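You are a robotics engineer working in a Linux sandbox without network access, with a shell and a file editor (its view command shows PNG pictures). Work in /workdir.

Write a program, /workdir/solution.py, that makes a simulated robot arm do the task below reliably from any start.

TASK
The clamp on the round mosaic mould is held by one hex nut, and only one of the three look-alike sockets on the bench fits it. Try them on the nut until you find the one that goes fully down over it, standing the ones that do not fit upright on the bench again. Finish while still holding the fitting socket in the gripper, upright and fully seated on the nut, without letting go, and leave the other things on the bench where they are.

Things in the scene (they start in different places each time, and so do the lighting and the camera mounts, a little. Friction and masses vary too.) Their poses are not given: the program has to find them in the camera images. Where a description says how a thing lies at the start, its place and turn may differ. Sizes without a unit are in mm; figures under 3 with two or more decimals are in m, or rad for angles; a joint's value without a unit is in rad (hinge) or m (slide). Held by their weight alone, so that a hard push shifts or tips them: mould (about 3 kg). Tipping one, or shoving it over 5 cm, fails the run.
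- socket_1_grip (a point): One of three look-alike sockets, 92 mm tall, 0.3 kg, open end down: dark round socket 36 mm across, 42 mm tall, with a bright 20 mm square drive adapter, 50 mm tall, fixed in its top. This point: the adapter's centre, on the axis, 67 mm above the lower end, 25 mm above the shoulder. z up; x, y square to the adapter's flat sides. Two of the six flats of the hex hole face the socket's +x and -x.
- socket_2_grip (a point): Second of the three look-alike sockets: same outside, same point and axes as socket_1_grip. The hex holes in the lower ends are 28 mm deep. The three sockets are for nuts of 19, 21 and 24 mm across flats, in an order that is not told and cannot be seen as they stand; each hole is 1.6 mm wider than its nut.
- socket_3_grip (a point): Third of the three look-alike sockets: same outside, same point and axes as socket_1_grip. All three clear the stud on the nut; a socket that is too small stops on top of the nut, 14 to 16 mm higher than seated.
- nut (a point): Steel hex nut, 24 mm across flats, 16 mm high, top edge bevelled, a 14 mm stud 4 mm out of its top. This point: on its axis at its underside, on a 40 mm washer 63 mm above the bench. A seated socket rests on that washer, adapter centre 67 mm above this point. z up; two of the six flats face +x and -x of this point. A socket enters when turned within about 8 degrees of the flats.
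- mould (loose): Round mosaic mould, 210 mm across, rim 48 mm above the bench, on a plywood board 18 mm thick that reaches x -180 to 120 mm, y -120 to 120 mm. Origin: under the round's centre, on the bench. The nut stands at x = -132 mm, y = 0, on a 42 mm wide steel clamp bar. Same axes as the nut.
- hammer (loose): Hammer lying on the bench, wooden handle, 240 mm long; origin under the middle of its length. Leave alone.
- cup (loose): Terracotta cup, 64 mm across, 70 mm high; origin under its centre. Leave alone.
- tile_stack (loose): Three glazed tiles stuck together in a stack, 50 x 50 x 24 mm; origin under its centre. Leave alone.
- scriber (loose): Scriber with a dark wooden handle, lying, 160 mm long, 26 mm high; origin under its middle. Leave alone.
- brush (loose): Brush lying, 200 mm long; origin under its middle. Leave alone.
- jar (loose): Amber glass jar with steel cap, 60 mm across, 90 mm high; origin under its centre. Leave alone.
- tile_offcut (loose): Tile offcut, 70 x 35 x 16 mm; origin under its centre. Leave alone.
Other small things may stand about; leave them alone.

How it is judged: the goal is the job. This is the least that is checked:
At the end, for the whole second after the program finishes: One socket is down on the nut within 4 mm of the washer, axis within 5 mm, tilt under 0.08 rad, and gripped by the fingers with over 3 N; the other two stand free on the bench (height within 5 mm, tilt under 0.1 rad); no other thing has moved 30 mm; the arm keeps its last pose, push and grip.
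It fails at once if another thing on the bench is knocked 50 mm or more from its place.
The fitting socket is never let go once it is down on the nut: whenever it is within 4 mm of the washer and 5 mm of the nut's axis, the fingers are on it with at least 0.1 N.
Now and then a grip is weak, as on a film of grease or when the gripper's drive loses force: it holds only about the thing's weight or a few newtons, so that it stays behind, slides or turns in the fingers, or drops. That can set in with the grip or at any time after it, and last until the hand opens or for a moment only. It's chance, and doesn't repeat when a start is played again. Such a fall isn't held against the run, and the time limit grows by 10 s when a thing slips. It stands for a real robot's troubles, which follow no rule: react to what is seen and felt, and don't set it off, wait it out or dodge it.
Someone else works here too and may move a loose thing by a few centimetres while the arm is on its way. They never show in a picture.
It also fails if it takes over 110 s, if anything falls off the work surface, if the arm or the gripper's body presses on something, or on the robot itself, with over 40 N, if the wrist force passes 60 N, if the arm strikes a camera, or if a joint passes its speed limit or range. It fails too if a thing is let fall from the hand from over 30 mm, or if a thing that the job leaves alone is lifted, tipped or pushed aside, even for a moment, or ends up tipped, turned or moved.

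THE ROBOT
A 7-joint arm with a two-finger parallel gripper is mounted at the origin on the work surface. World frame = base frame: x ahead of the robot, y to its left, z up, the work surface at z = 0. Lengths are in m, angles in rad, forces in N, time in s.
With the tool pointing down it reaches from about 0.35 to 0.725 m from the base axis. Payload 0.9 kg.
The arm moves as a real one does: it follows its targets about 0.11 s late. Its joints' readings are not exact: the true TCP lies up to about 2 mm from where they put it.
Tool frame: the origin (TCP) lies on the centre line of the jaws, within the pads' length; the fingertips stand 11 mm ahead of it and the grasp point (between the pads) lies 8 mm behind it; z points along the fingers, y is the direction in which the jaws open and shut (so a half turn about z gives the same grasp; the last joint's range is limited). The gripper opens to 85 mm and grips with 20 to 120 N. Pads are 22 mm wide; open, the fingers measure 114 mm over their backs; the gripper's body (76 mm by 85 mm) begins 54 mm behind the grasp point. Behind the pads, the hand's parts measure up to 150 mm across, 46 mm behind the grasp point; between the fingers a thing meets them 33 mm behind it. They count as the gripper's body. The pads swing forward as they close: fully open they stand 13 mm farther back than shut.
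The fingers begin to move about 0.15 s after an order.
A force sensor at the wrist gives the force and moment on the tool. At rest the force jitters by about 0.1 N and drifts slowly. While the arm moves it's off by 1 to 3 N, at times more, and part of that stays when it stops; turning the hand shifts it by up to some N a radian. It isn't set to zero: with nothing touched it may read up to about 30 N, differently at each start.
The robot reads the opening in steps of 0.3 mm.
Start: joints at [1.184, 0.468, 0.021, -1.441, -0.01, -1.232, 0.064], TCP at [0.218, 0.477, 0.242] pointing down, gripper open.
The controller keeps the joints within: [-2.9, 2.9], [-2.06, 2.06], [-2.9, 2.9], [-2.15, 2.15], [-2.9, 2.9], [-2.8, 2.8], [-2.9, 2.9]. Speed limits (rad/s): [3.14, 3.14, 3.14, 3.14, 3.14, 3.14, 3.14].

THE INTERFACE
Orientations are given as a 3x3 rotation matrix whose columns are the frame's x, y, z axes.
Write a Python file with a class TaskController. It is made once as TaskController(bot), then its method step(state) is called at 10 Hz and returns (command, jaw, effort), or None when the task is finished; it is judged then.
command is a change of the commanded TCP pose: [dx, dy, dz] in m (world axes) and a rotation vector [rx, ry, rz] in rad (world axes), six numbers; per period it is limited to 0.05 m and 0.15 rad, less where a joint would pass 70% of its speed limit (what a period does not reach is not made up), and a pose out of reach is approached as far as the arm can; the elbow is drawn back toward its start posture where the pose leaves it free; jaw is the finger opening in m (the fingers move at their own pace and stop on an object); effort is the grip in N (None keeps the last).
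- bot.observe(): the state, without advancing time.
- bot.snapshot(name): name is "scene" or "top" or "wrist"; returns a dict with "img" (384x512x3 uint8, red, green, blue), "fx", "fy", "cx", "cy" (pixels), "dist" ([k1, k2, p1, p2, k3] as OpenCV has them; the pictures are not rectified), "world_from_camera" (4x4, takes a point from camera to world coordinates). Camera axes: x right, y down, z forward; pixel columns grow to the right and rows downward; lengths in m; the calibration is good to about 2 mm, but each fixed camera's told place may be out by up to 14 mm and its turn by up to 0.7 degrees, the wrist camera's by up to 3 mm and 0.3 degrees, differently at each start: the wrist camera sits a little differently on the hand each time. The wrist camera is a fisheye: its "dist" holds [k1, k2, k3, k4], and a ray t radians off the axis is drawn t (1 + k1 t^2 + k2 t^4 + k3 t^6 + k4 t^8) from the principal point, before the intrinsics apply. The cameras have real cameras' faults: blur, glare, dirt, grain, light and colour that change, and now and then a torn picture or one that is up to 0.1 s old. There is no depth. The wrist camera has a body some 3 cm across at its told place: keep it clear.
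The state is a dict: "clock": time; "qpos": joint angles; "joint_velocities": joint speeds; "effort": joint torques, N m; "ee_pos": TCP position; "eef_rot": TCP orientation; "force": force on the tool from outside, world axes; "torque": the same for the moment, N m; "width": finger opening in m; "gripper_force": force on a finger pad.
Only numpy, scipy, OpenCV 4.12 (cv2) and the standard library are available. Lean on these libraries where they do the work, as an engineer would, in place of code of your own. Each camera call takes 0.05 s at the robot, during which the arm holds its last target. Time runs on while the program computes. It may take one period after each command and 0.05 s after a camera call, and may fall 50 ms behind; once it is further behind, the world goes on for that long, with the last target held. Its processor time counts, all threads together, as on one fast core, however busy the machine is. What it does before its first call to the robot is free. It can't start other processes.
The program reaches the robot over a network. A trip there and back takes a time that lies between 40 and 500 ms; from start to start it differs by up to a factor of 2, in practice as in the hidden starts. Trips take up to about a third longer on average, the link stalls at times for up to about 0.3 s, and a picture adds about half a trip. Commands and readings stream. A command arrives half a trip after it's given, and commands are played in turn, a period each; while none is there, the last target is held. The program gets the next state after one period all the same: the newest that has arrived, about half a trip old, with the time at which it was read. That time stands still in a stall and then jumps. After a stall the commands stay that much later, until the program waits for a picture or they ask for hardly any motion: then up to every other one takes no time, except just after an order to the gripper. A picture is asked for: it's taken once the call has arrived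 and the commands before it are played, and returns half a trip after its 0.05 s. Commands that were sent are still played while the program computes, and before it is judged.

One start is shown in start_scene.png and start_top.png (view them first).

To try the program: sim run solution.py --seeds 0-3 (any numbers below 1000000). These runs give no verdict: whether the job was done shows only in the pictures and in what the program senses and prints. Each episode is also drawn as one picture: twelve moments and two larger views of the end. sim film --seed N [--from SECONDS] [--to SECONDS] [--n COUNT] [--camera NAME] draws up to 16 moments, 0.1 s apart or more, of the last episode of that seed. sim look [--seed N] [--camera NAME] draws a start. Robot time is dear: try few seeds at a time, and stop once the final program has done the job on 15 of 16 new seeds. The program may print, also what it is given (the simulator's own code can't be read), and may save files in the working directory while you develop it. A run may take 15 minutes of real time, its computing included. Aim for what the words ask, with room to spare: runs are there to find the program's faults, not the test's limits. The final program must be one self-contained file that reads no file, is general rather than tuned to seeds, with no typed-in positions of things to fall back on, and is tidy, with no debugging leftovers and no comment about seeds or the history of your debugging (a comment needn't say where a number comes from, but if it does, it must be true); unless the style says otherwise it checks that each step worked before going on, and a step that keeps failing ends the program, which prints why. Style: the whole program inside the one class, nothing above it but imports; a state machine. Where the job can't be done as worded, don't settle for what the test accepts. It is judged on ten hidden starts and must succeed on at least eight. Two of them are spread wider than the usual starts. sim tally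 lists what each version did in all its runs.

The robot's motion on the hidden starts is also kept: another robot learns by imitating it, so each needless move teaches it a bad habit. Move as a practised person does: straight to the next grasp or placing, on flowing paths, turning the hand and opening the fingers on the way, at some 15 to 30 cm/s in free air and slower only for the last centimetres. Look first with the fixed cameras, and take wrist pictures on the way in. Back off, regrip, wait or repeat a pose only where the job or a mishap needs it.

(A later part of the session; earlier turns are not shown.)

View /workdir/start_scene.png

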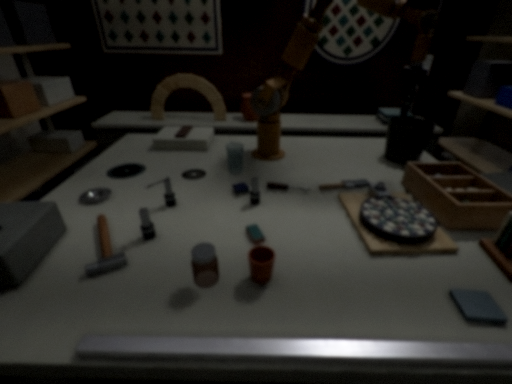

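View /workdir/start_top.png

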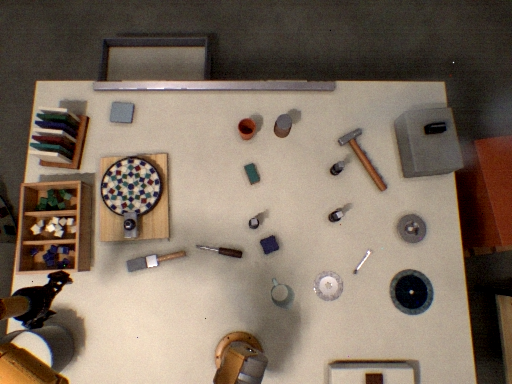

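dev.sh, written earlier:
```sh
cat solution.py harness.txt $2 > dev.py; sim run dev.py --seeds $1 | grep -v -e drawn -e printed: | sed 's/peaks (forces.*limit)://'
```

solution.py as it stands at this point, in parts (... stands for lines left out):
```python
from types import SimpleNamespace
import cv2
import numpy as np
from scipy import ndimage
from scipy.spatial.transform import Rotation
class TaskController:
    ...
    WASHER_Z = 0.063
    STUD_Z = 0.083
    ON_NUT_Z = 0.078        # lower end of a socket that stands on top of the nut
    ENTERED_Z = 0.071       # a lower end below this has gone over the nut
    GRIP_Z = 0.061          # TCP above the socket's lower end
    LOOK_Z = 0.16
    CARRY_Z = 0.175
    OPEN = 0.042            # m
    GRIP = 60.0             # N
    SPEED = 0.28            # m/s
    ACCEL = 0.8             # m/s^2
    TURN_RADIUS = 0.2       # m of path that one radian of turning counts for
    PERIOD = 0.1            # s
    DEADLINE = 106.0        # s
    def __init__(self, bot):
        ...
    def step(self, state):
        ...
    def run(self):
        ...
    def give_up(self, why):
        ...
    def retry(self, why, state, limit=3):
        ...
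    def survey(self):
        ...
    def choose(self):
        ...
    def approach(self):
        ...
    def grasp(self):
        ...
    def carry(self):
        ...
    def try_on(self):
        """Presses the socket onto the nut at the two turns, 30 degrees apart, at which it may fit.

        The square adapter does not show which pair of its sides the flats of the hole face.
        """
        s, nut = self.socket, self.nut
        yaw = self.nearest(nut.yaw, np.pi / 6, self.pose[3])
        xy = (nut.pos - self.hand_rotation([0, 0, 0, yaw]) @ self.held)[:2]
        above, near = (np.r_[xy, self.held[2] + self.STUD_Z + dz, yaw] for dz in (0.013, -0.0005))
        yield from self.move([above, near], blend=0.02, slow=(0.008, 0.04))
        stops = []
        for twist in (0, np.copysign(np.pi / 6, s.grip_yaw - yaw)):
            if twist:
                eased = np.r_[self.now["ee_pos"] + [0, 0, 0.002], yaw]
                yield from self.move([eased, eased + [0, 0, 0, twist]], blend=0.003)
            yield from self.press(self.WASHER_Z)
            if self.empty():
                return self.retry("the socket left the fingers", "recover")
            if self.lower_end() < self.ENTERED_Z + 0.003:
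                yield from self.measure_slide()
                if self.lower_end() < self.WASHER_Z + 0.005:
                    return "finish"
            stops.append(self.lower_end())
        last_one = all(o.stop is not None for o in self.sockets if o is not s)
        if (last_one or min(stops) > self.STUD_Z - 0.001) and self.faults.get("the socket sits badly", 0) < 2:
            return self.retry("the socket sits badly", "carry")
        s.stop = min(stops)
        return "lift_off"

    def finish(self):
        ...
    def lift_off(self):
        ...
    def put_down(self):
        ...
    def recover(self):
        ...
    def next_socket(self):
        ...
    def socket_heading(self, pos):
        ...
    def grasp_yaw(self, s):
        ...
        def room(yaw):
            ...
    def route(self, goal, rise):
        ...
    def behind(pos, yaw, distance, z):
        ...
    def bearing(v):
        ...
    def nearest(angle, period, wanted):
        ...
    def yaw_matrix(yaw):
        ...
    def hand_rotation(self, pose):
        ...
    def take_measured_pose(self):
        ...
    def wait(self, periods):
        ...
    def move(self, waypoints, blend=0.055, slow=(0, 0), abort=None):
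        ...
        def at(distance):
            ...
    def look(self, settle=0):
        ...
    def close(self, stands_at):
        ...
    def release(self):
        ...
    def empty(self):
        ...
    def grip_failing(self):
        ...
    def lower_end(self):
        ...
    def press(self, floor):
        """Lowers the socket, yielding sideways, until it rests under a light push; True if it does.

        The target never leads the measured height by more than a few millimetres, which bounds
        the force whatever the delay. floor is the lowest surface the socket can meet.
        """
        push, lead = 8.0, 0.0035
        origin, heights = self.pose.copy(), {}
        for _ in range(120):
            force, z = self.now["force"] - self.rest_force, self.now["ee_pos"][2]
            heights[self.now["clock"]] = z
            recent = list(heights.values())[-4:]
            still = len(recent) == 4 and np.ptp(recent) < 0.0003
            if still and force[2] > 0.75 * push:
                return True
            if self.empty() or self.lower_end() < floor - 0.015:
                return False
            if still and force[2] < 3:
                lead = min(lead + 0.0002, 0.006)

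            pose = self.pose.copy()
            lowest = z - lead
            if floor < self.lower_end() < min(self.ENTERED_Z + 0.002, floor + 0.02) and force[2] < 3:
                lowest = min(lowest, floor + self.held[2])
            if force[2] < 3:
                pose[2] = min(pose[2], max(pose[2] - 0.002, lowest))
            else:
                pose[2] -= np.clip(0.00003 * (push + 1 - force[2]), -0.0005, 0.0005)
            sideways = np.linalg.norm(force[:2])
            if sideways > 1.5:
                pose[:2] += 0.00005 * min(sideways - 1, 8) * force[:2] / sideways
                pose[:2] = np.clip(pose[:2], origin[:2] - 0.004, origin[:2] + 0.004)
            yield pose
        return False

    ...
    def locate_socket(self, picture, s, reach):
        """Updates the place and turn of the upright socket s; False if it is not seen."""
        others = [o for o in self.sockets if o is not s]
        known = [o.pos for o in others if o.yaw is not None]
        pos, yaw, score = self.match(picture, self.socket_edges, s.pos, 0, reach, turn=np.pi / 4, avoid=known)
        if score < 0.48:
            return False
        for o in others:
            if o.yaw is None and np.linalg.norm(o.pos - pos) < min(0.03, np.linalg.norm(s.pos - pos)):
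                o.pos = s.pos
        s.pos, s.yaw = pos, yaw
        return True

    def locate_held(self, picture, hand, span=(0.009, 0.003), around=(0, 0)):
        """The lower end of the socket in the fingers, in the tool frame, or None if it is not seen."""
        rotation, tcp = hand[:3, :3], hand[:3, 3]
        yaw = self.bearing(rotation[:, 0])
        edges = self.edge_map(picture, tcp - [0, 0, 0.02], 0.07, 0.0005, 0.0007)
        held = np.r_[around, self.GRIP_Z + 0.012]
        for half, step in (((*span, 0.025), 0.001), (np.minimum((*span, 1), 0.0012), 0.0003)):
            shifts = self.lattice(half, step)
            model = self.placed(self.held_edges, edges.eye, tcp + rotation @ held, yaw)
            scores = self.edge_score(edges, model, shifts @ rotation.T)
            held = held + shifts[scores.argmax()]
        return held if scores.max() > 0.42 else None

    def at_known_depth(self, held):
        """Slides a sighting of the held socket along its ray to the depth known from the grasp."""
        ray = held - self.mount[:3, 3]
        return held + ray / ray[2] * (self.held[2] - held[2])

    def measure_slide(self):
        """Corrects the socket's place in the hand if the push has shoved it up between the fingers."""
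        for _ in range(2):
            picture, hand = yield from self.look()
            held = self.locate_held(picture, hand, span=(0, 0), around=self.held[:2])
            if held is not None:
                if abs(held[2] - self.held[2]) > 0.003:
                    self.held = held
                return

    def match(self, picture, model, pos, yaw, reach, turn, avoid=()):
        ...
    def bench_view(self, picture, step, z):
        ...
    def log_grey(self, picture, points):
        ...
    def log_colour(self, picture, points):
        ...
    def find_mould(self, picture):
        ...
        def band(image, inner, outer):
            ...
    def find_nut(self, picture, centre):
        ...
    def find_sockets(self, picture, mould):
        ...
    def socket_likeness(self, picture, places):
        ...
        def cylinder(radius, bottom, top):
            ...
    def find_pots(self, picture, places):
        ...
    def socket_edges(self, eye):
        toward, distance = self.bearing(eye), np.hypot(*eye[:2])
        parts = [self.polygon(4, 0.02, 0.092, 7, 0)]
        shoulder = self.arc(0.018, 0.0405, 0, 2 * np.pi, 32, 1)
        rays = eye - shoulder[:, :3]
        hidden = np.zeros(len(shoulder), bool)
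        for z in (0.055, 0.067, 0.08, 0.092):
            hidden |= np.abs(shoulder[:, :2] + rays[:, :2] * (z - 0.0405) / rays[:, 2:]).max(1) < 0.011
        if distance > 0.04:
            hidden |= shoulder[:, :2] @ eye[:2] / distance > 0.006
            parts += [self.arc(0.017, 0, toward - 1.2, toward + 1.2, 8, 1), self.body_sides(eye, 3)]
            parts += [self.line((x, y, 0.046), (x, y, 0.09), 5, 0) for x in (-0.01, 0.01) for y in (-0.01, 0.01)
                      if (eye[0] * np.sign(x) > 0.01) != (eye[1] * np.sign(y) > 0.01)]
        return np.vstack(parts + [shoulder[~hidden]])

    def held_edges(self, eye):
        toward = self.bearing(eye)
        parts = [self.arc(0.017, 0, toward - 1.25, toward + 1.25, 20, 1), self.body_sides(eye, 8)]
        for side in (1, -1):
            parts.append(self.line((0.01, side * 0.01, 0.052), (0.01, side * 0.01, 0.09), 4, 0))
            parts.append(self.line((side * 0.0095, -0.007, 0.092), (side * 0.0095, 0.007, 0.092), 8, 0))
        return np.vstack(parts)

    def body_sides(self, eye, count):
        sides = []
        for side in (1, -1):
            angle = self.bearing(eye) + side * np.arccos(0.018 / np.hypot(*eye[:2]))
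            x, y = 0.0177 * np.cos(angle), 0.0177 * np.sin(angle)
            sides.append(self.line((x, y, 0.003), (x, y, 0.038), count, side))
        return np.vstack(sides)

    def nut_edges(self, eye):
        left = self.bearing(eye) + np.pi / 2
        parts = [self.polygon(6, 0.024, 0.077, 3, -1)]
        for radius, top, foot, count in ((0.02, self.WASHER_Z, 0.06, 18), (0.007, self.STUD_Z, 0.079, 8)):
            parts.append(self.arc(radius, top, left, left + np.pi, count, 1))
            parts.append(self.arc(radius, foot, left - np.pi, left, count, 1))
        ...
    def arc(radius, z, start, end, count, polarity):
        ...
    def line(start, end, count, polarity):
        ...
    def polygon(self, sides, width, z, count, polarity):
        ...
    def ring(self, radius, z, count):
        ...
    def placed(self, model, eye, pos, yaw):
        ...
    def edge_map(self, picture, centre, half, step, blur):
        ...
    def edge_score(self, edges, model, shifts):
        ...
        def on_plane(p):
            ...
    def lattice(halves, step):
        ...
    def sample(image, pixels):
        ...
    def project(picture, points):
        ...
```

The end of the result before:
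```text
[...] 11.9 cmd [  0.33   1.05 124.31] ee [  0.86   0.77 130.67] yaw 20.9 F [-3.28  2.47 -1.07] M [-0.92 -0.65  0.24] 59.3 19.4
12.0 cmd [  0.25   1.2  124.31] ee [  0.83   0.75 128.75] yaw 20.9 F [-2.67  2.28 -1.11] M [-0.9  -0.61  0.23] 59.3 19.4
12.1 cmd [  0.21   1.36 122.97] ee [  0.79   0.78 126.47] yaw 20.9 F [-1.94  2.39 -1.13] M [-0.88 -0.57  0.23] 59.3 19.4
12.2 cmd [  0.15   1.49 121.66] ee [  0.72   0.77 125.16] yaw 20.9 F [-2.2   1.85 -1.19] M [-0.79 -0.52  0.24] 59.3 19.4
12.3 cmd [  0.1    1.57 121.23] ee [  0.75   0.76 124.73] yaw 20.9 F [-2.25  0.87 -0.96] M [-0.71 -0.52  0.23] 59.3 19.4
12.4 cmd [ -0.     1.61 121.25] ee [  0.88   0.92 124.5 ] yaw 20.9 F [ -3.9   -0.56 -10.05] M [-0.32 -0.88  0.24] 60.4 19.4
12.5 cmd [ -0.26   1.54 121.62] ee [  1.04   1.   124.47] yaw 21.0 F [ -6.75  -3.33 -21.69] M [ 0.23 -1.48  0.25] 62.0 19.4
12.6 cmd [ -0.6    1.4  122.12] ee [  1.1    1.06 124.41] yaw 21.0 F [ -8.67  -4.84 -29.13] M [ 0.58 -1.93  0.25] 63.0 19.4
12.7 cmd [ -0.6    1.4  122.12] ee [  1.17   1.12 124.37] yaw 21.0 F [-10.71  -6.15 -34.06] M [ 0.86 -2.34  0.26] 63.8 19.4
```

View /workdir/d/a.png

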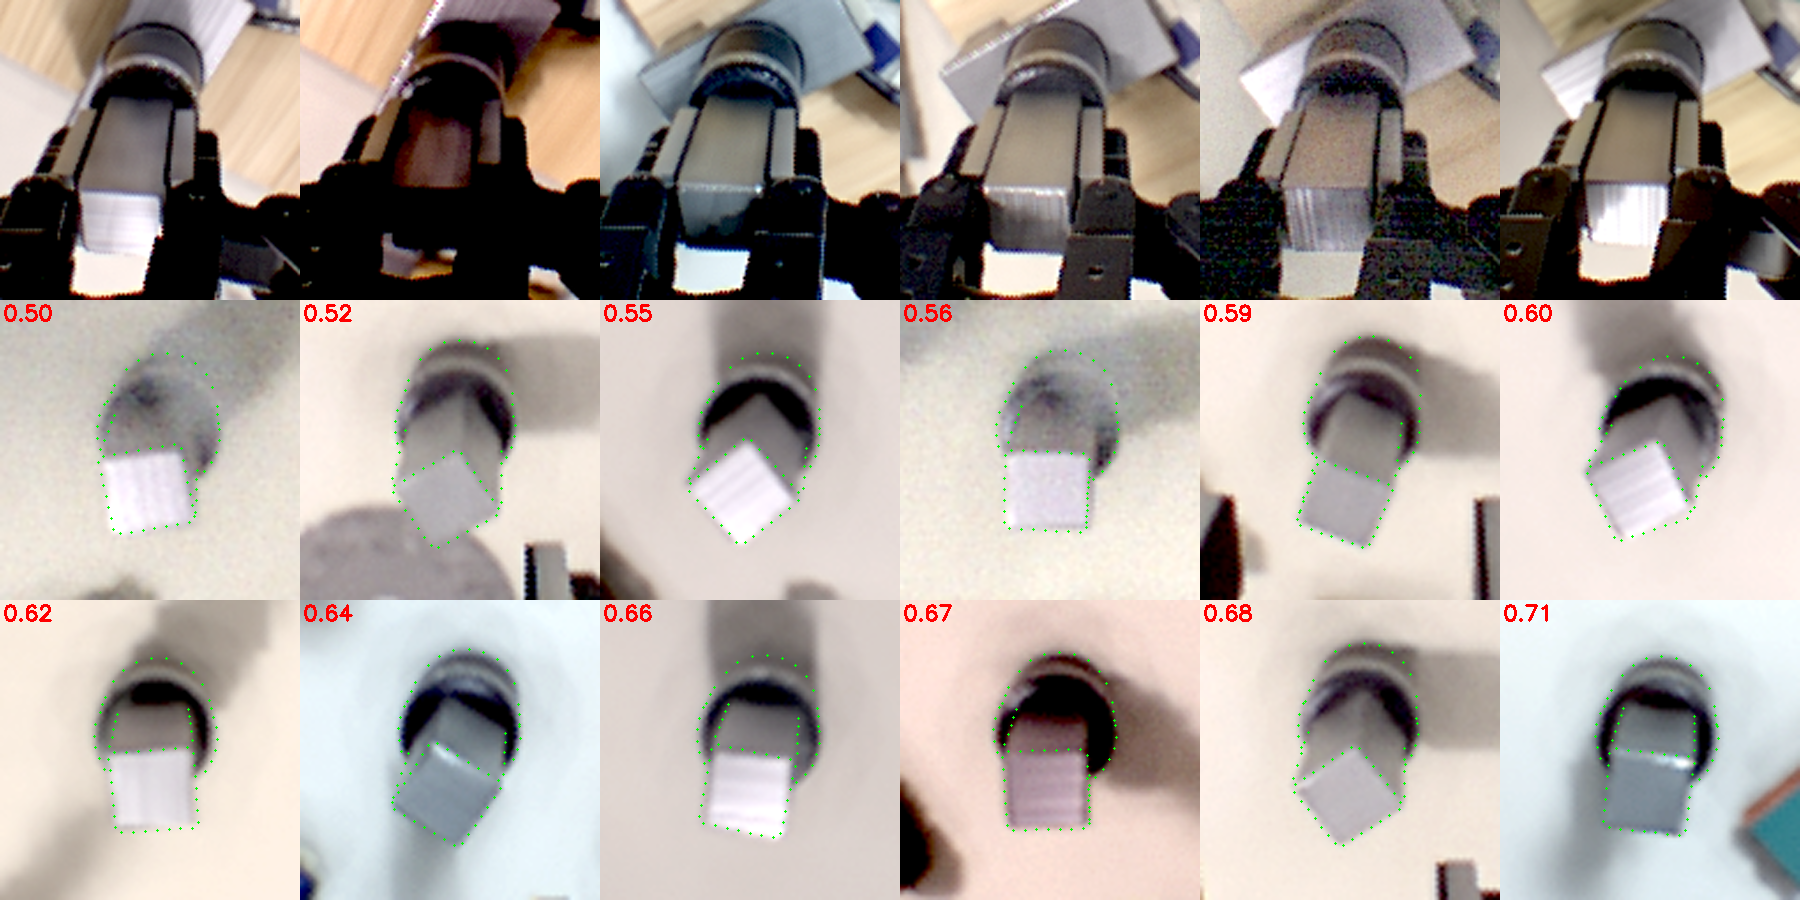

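```bash
cd /workdir; cat > t3.py <<'E'
import pickle,glob,time,cv2,numpy as np
from solution import TaskController as T
np.set_printoptions(precision=2,suppress=True,linewidth=190)
c=T(None); c.mount=np.load('d/M.npy'); prof=[]; zs=np.arange(-.003,.046,.001)
for f in sorted(glob.glob('d/r_*.pkl')):
    D=pickle.load(open(f,'rb'))
    for p in D['pics']:
        if p['tag']=='carry':
            H=p['world_from_camera']@np.linalg.inv(c.mount); c.held=np.array([0,0,.0615]); h=c.at_known_depth(c.locate_held(p,H))
            a=np.linspace(-.5,.9,12); P=np.stack([.018*np.cos(a)+0*zs[:,None],.018*np.sin(a)+0*zs[:,None],-zs[:,None]+0*a],-1)+h
            prof.append(c.log_grey(p,P@H[:3,:3].T+H[:3,3]).mean(1))
m=np.mean(prof,0); print(np.c_[zs*1e3,m].T); print([round(zs[15+np.argmax(x[15:40])]*1e3) for x in prof])
E
python3 t3.py
```

```text
[[-3.   -2.   -1.    0.    1.    2.    3.    4.    5.    6.    7.    8.    9.   10.   11.   12.   13.   14.   15.   16.   17.   18.   19.   20.   21.   22.   23.   24.   25.   26.   27.
  28.   29.   30.   31.   32.   33.   34.   35.   36.   37.   38.   39.   40.   41.   42.   43.   44.   45.  ]
 [ 4.79  4.76  4.71  4.62  4.48  4.31  4.1   3.88  3.67  3.5   3.4   3.36  3.35  3.36  3.36  3.37  3.38  3.38  3.38  3.38  3.37  3.37  3.36  3.36  3.35  3.34  3.33  3.33  3.38  3.48  3.63
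   3.8   3.96  4.09  4.18  4.23  4.2   4.09  3.9   3.63  3.35  3.13  3.02  2.97  2.97  2.97  2.98  2.98  2.97]]
[32, 32, 33, 33, 31, 31, 31, 34, 33, 33, 32, 34, 32]
```

```bash
cd /workdir; cat > t4.py <<'E'
import pickle,glob,time,cv2,numpy as np
from solution import TaskController as T
np.set_printoptions(precision=2,suppress=True,linewidth=190)
R=[pickle.load(open(f,'rb')) for f in sorted(glob.glob('d/r_*.pkl'))]
class A(T):
    def band(s,eye,n):
        t=s.bearing(eye); return np.vstack([s.arc(.018,z,t-1,t+1,n,p) for z,p in((.0363,1),(.0285,-1))])
    def held_edges(s,eye): return np.vstack([super().held_edges(eye),s.band(eye,8)])
    def socket_edges(s,eye):
        e=super().socket_edges(eye)
        return np.vstack([e,s.band(eye,4)]) if np.hypot(*eye[:2])>.04 else e
class B(A):
    def held_edges(s,eye): return np.vstack([s.band(eye,8)]+[s.line((k*.0095,-.007,.092),(k*.0095,.007,.092),8,0) for k in(1,-1)])
class C(A):
    def socket_edges(s,eye):
        e=super().socket_edges(eye); e[:28,:2]*=.97; return e
for K in (T,A):
    c=K(None); c.mount=np.load('d/M.npy'); O=[]
    for D in R:
        for p in D['pics']:
            if p['tag'] in('carry','put_down'):
                H=p['world_from_camera']@np.linalg.inv(c.mount); c.held=np.array([0,0,.0617]); h=c.locate_held(p,H); O.append(np.r_[h-c.held,c.at_known_depth(h)[:2]]*1e3)
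    O=np.array(O); print(K.__name__,O.mean(0),O.std(0)); print(O.T)
b=B(None); b.mount=c.mount
for D in R:
    p=[p for p in D['pics'] if p['tag']=='carry'][-1]; H=p['world_from_camera']@np.linalg.inv(c.mount); h=c.at_known_depth(c.locate_held(p,H))
    for p in [p]+[p for p in D['pics'] if p['tag']=='try_on'][:1]:
        H=p['world_from_camera']@np.linalg.inv(c.mount); E=b.edge_map(p,H[:3,3]-[0,0,.02],.07,.0005,.0007); sh=b.lattice((0,0,.014),.0005)
        S=b.edge_score(E,b.placed(b.held_edges,E.eye,H[:3,3]+H[:3,:3]@h,b.bearing(H[:3,0])),sh@H[:3,:3].T); j=S.argmax()
        print(p['tag'],sh[j,2]*1e3,round(S.max(),2),round(S[abs(sh[:,2]-sh[j,2])>.004].max(),2),end=' | ')
    print()
rng=np.random.default_rng(0)
for K in (T,A,C):
    c=K(None); tr=[]; fa=[]
    for D in R:
        for p in D['pics']:
            if p['tag']=='approach':
                pos=p['pose'][:3]*[1,1,0]; q,y,s=c.match(p,c.socket_edges,pos,0,.055,.78); tr.append(s)
                for a in(0,1.2,-1.2): fa.append(c.match(p,c.socket_edges,pos+.11*np.array([np.cos(p['pose'][3]+a),np.sin(p['pose'][3]+a),0]),0,.05,.78,avoid=[q])[2])
    print(np.sort(tr),'\n',np.sort(fa))
E
python3 t4.py
```

```text
TaskController [-0.12  0.47 -1.11 -0.59  0.37] [1.02 1.09 1.63 0.91 1.07]
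[[-0.6  -1.4  -0.4  -0.3  -0.6  -0.9  -1.7   1.   -1.1  -0.6  -0.6   0.6   0.1   1.    1.1   1.4  -0.7   0.1   2.3  -1.1 ]
 [-0.4  -0.7  -0.7  -1.2  -0.3   2.   -0.7  -0.7  -0.4   0.2  -0.4   1.3   1.7   2.    1.6   2.    1.3   1.6   1.    0.3 ]
 [-0.8   1.7   0.4   0.3  -2.8   0.5  -0.3  -2.7  -0.9  -1.8  -1.1  -2.6  -2.5  -0.7  -0.8  -0.1  -2.6  -3.5  -4.    2.1 ]
 [-0.94 -0.68 -0.23 -0.17 -1.8  -0.69 -1.83 -0.13 -1.48 -1.37 -1.07 -0.49 -0.96  0.71  0.77  1.36 -1.81 -1.39  0.64 -0.22]
 [-0.48 -0.54 -0.66 -1.17 -0.57  2.04 -0.73 -0.97 -0.49  0.03 -0.51  1.07  1.49  1.94  1.53  1.99  1.07  1.3   0.64  0.49]]
A [-0.26  0.57 -0.85 -0.63  0.49] [0.7  1.02 1.41 0.83 1.  ]
[[-0.3  -1.1  -0.4   0.   -0.9  -1.   -0.6  -0.6  -0.9   0.   -0.3  -0.6   0.    0.7   0.7   1.3  -0.7  -0.7   1.1  -1.  ]
 [-0.4  -0.7  -0.7  -1.   -0.3   1.7  -0.3   0.2  -0.4   0.3  -0.3   1.6   1.7   2.    1.4   2.    1.3   1.3   1.6   0.3 ]
 [-1.1   1.4   0.4   0.   -2.5   0.6  -1.8  -0.8   0.5  -2.7  -1.4  -1.1  -2.4  -0.4  -0.1   0.   -2.6  -2.6  -2.5   2.  ]
 [-0.76 -0.51 -0.23  0.   -1.97 -0.75 -1.37 -0.94 -0.69 -1.14 -0.89 -1.07 -1.02  0.53  0.66  1.3  -1.81 -1.81  0.06 -0.16]
 [-0.51 -0.57 -0.66 -1.   -0.54  1.75 -0.47  0.13 -0.35  0.05 -0.43  1.51  1.49  1.97  1.39  2.    1.07  1.07  1.38  0.48]]
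carry -0.5 0.55 0.21 | try_on -1.0 0.55 0.21 | 
carry 0.5 0.62 0.03 | try_on 0.5 0.55 0.18 | 
carry -0.5 0.57 0.18 | try_on -1.0 0.54 0.2 | 
carry 0.0 0.56 0.13 | try_on -3.0 0.6 0.08 | 
carry -1.0 0.49 0.14 | try_on -1.5 0.48 0.16 | 
carry 1.0 0.63 0.18 | try_on 0.5 0.46 0.1 | 
[0.5  0.52 0.55 0.56 0.59 0.6  0.62 0.64 0.66 0.67 0.68 0.71 0.71] 
 [0.08 0.08 0.09 0.09 0.1  0.1  0.12 0.13 0.13 0.14 0.14 0.15 0.17 0.17 0.18 0.18 0.18 0.19 0.19 0.2  0.21 0.22 0.24 0.25 0.25 0.26 0.26 0.28 0.29 0.3  0.31 0.31 0.35 0.37 0.39 0.61 0.64
 0.67 0.68]
[0.47 0.51 0.51 0.54 0.59 0.59 0.6  0.61 0.64 0.64 0.66 0.66 0.67] 
 [0.07 0.07 0.07 0.08 0.08 0.08 0.09 0.1  0.11 0.11 0.11 0.12 0.13 0.13 0.15 0.15 0.17 0.17 0.17 0.18 0.18 0.19 0.2  0.21 0.22 0.22 0.24 0.25 0.26 0.26 0.3  0.31 0.32 0.32 0.33 0.61 0.61
 0.62 0.63]
[0.5  0.51 0.52 0.53 0.59 0.6  0.61 0.62 0.65 0.66 0.67 0.67 0.69] 
 [0.07 0.07 0.07 0.08 0.08 0.08 0.08 0.1  0.1  0.11 0.11 0.11 0.12 0.14 0.15 0.15 0.16 0.17 0.17 0.17 0.18 0.18 0.2  0.22 0.23 0.23 0.24 0.25 0.26 0.27 0.3  0.3  0.32 0.32 0.33 0.62 0.62
 0.62 0.63]
```

```bash
cd /workdir; python3 - <<'E'
s=open('solution.py').read()
def rep(a,b):
    global s
    assert s.count(a)==1,a
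    s=s.replace(a,b)
def between(a,b,new):
    global s
    i=s.index(a); j=s.index(b,i); s=s[:i]+new+s[j:]
rep("self.polygon(4, 0.02, 0.092, 7, 0)","self.polygon(4, 0.0194, 0.092, 7, 0)")
rep("1.2, 8, 1), self.body_sides(eye, 3)]","1.2, 8, 1), self.body_sides(eye, 3), self.band(eye, 4)]")
rep("if score < 0.48:","if score < 0.41:")
between("    def held_edges","    def body_sides",'''    def held_edges(self, eye):
        toward = self.bearing(eye)
        parts = [self.arc(0.017, 0, toward - 1.25, toward + 1.25, 20, 1), self.body_sides(eye, 8)]
        parts += [self.line((0.01, y, 0.052), (0.01, y, 0.09), 4, 0) for y in (-0.01, 0.01)]
        return np.vstack(parts + [self.height_marks(eye)])

    def height_marks(self, eye):
        """The edges of a held socket that still show when it stands on the dark washer."""
        top = [self.line((x, -0.007, 0.092), (x, 0.007, 0.092), 8, 0) for x in (-0.0095, 0.0095)]
        return np.vstack(top + [self.band(eye, 8)])

    def band(self, eye, count):
        toward = self.bearing(eye)
        return np.vstack([self.arc(0.018, z, toward - 1, toward + 1, count, polarity)
                          for z, polarity in ((0.0363, 1), (0.0285, -1))])

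''')
between("    def locate_held","    def at_known_depth",'''    def locate_held(self, picture, hand, height_only=False):
        """The lower end of the socket in the fingers, in the tool frame, or None if it is not seen."""
        rotation, tcp = hand[:3, :3], hand[:3, 3]
        edges = self.edge_map(picture, tcp - [0, 0, 0.02], 0.07, 0.0005, 0.0007)
        if height_only:
            model, held, span = self.height_marks, self.held, np.array([0, 0, 0.014])
        else:
            model, held, span = self.held_edges, np.array([0, 0, self.GRIP_Z + 0.012]), np.array([0.009, 0.003, 0.025])
        for half, step in ((span, 0.001), (np.minimum(span, 0.0012), 0.0003)):
            shifts = self.lattice(half, step)
            table = self.placed(model, edges.eye, tcp + rotation @ held, self.bearing(rotation[:, 0]))
            scores = self.edge_score(edges, table, shifts @ rotation.T)
            held = held + shifts[scores.argmax()]
        return held if scores.max() > (0.3 if height_only else 0.38) else None

''')
rep("span=(0, 0), around=self.held[:2])","height_only=True)")
rep("push, lead = 8.0, 0.0035","push, lead = 8.0, 0.0027")
between("            lowest = z - lead","            else:\n                pose[2] -=",'''            if force[2] < 3:
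                sliding_in = floor + 0.002 < self.lower_end() < self.ENTERED_Z + 0.001
                pose[2] = np.clip(z - lead - 0.0008 * sliding_in, pose[2] - 0.0015, pose[2])
''')
rep("(0.013, -0.0005)","(0.013, -0.002)")
open('solution.py','w').write(s)
E
cat > drop.txt <<'E'
    def inject(s,r):
        if s.cur=='carry' and 'd' not in s.mem and len(s.log)-s.t0==int(s.id)%7+6: s.mem['d']=len(s.log)
        if 'd' in s.mem and len(s.log)-s.mem['d']<3: return r[0],.026,r[2]
        return r
    def recover(s):
        yield from s.wait(10)
        s.bot.snapshot('wrist'); yield from s.move([np.r_[.22,.477,.24,1.14]]); s.bot.snapshot('top')
E
rm d/r_*; bash dev.sh 10-15 drop.txt; cat > t5.py <<'E'
import pickle,glob,cv2,numpy as np
A=[]
for f in sorted(glob.glob('d/r_*.pkl')):
    D=pickle.load(open(f,'rb')); A.append(np.vstack([cv2.resize(D['pics'][-1]['img'][90:290,90:390,::-1],(512,341),interpolation=cv2.INTER_CUBIC),D['pics'][-2]['img'][...,::-1]]))
cv2.imwrite('d/a.png',np.vstack([np.hstack(A[:3]),np.hstack(A[3:])]))
E
python3 t5.py
```

View /workdir/d/a.png

```text
seed 10: ran (13.04 s, 0.47 s of it while the program computed)
   {'wrist_N': 7.35, 'joint_speed': 0.36}
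    7.2 s: the grip gave way
    8.0 s: the socket left the fingers
    05861 survey@0.0 choose@0.0 
     approach@0.0 [soc 0.65 d4.1] grasp@3.8 carry@5.8 put_down@7.2 [held None] recover@8.0
seed 11: ran (14.0 s, 0.68 s of it while the program computed)
   {'wrist_N': 13.45, 'joint_speed': 0.2}
    1.1 s: the top camera does not show the nut and three sockets
    8.3 s: the grip gave way
    9.1 s: the socket left the fingers
    13773 survey@0.0 survey@1.1 choose@1.1 
     approach@1.1 [soc 0.59 d13.8] grasp@5.1 carry@6.7 put_down@8.3 [held None] recover@9.1
seed 12: ran (12.96 s, 0.44 s of it while the program computed)
   {'wrist_N': 7.13, 'joint_speed': 0.34}
    7.6 s: the grip gave way
    8.3 s: the socket left the fingers
    07069 survey@0.0 choose@0.0 
     approach@0.0 [soc 0.63 d10.9] grasp@3.7 carry@5.8 put_down@7.6 [held None] recover@8.3
seed 13: ran (14.31 s, 0.46 s of it while the program computed)
   {'wrist_N': 4.57, 'joint_speed': 0.32}; upsets: ['socket_1 was moved 32 mm at 3.5 s']
    8.1 s: the grip gave way
    8.9 s: the socket left the fingers
    04315 survey@0.0 choose@0.0 
     approach@0.0 [soc 0.64 d17.9] grasp@4.4 carry@6.5 put_down@8.1 [held None] recover@8.9
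seed 14: ran (12.18 s, 0.42 s of it while the program computed)
   {'wrist_N': 12.98, 'joint_speed': 0.18}
    6.7 s: the grip gave way
    7.3 s: the socket left the fingers
    11370 survey@0.0 choose@0.0 
     approach@0.0 [soc 0.57 d18.4] grasp@3.7 carry@5.3 put_down@6.7 [held None] recover@7.3
seed 15: ran (13.45 s, 0.43 s of it while the program computed)
   {'wrist_N': 10.67, 'joint_speed': 0.24}
    7.4 s: the grip gave way
    8.2 s: the socket left the fingers
    04112 survey@0.0 choose@0.0 
     approach@0.0 [soc 0.66 d9.1] grasp@4.1 carry@5.8 put_down@7.4 [held None] recover@8.2
6 run
```

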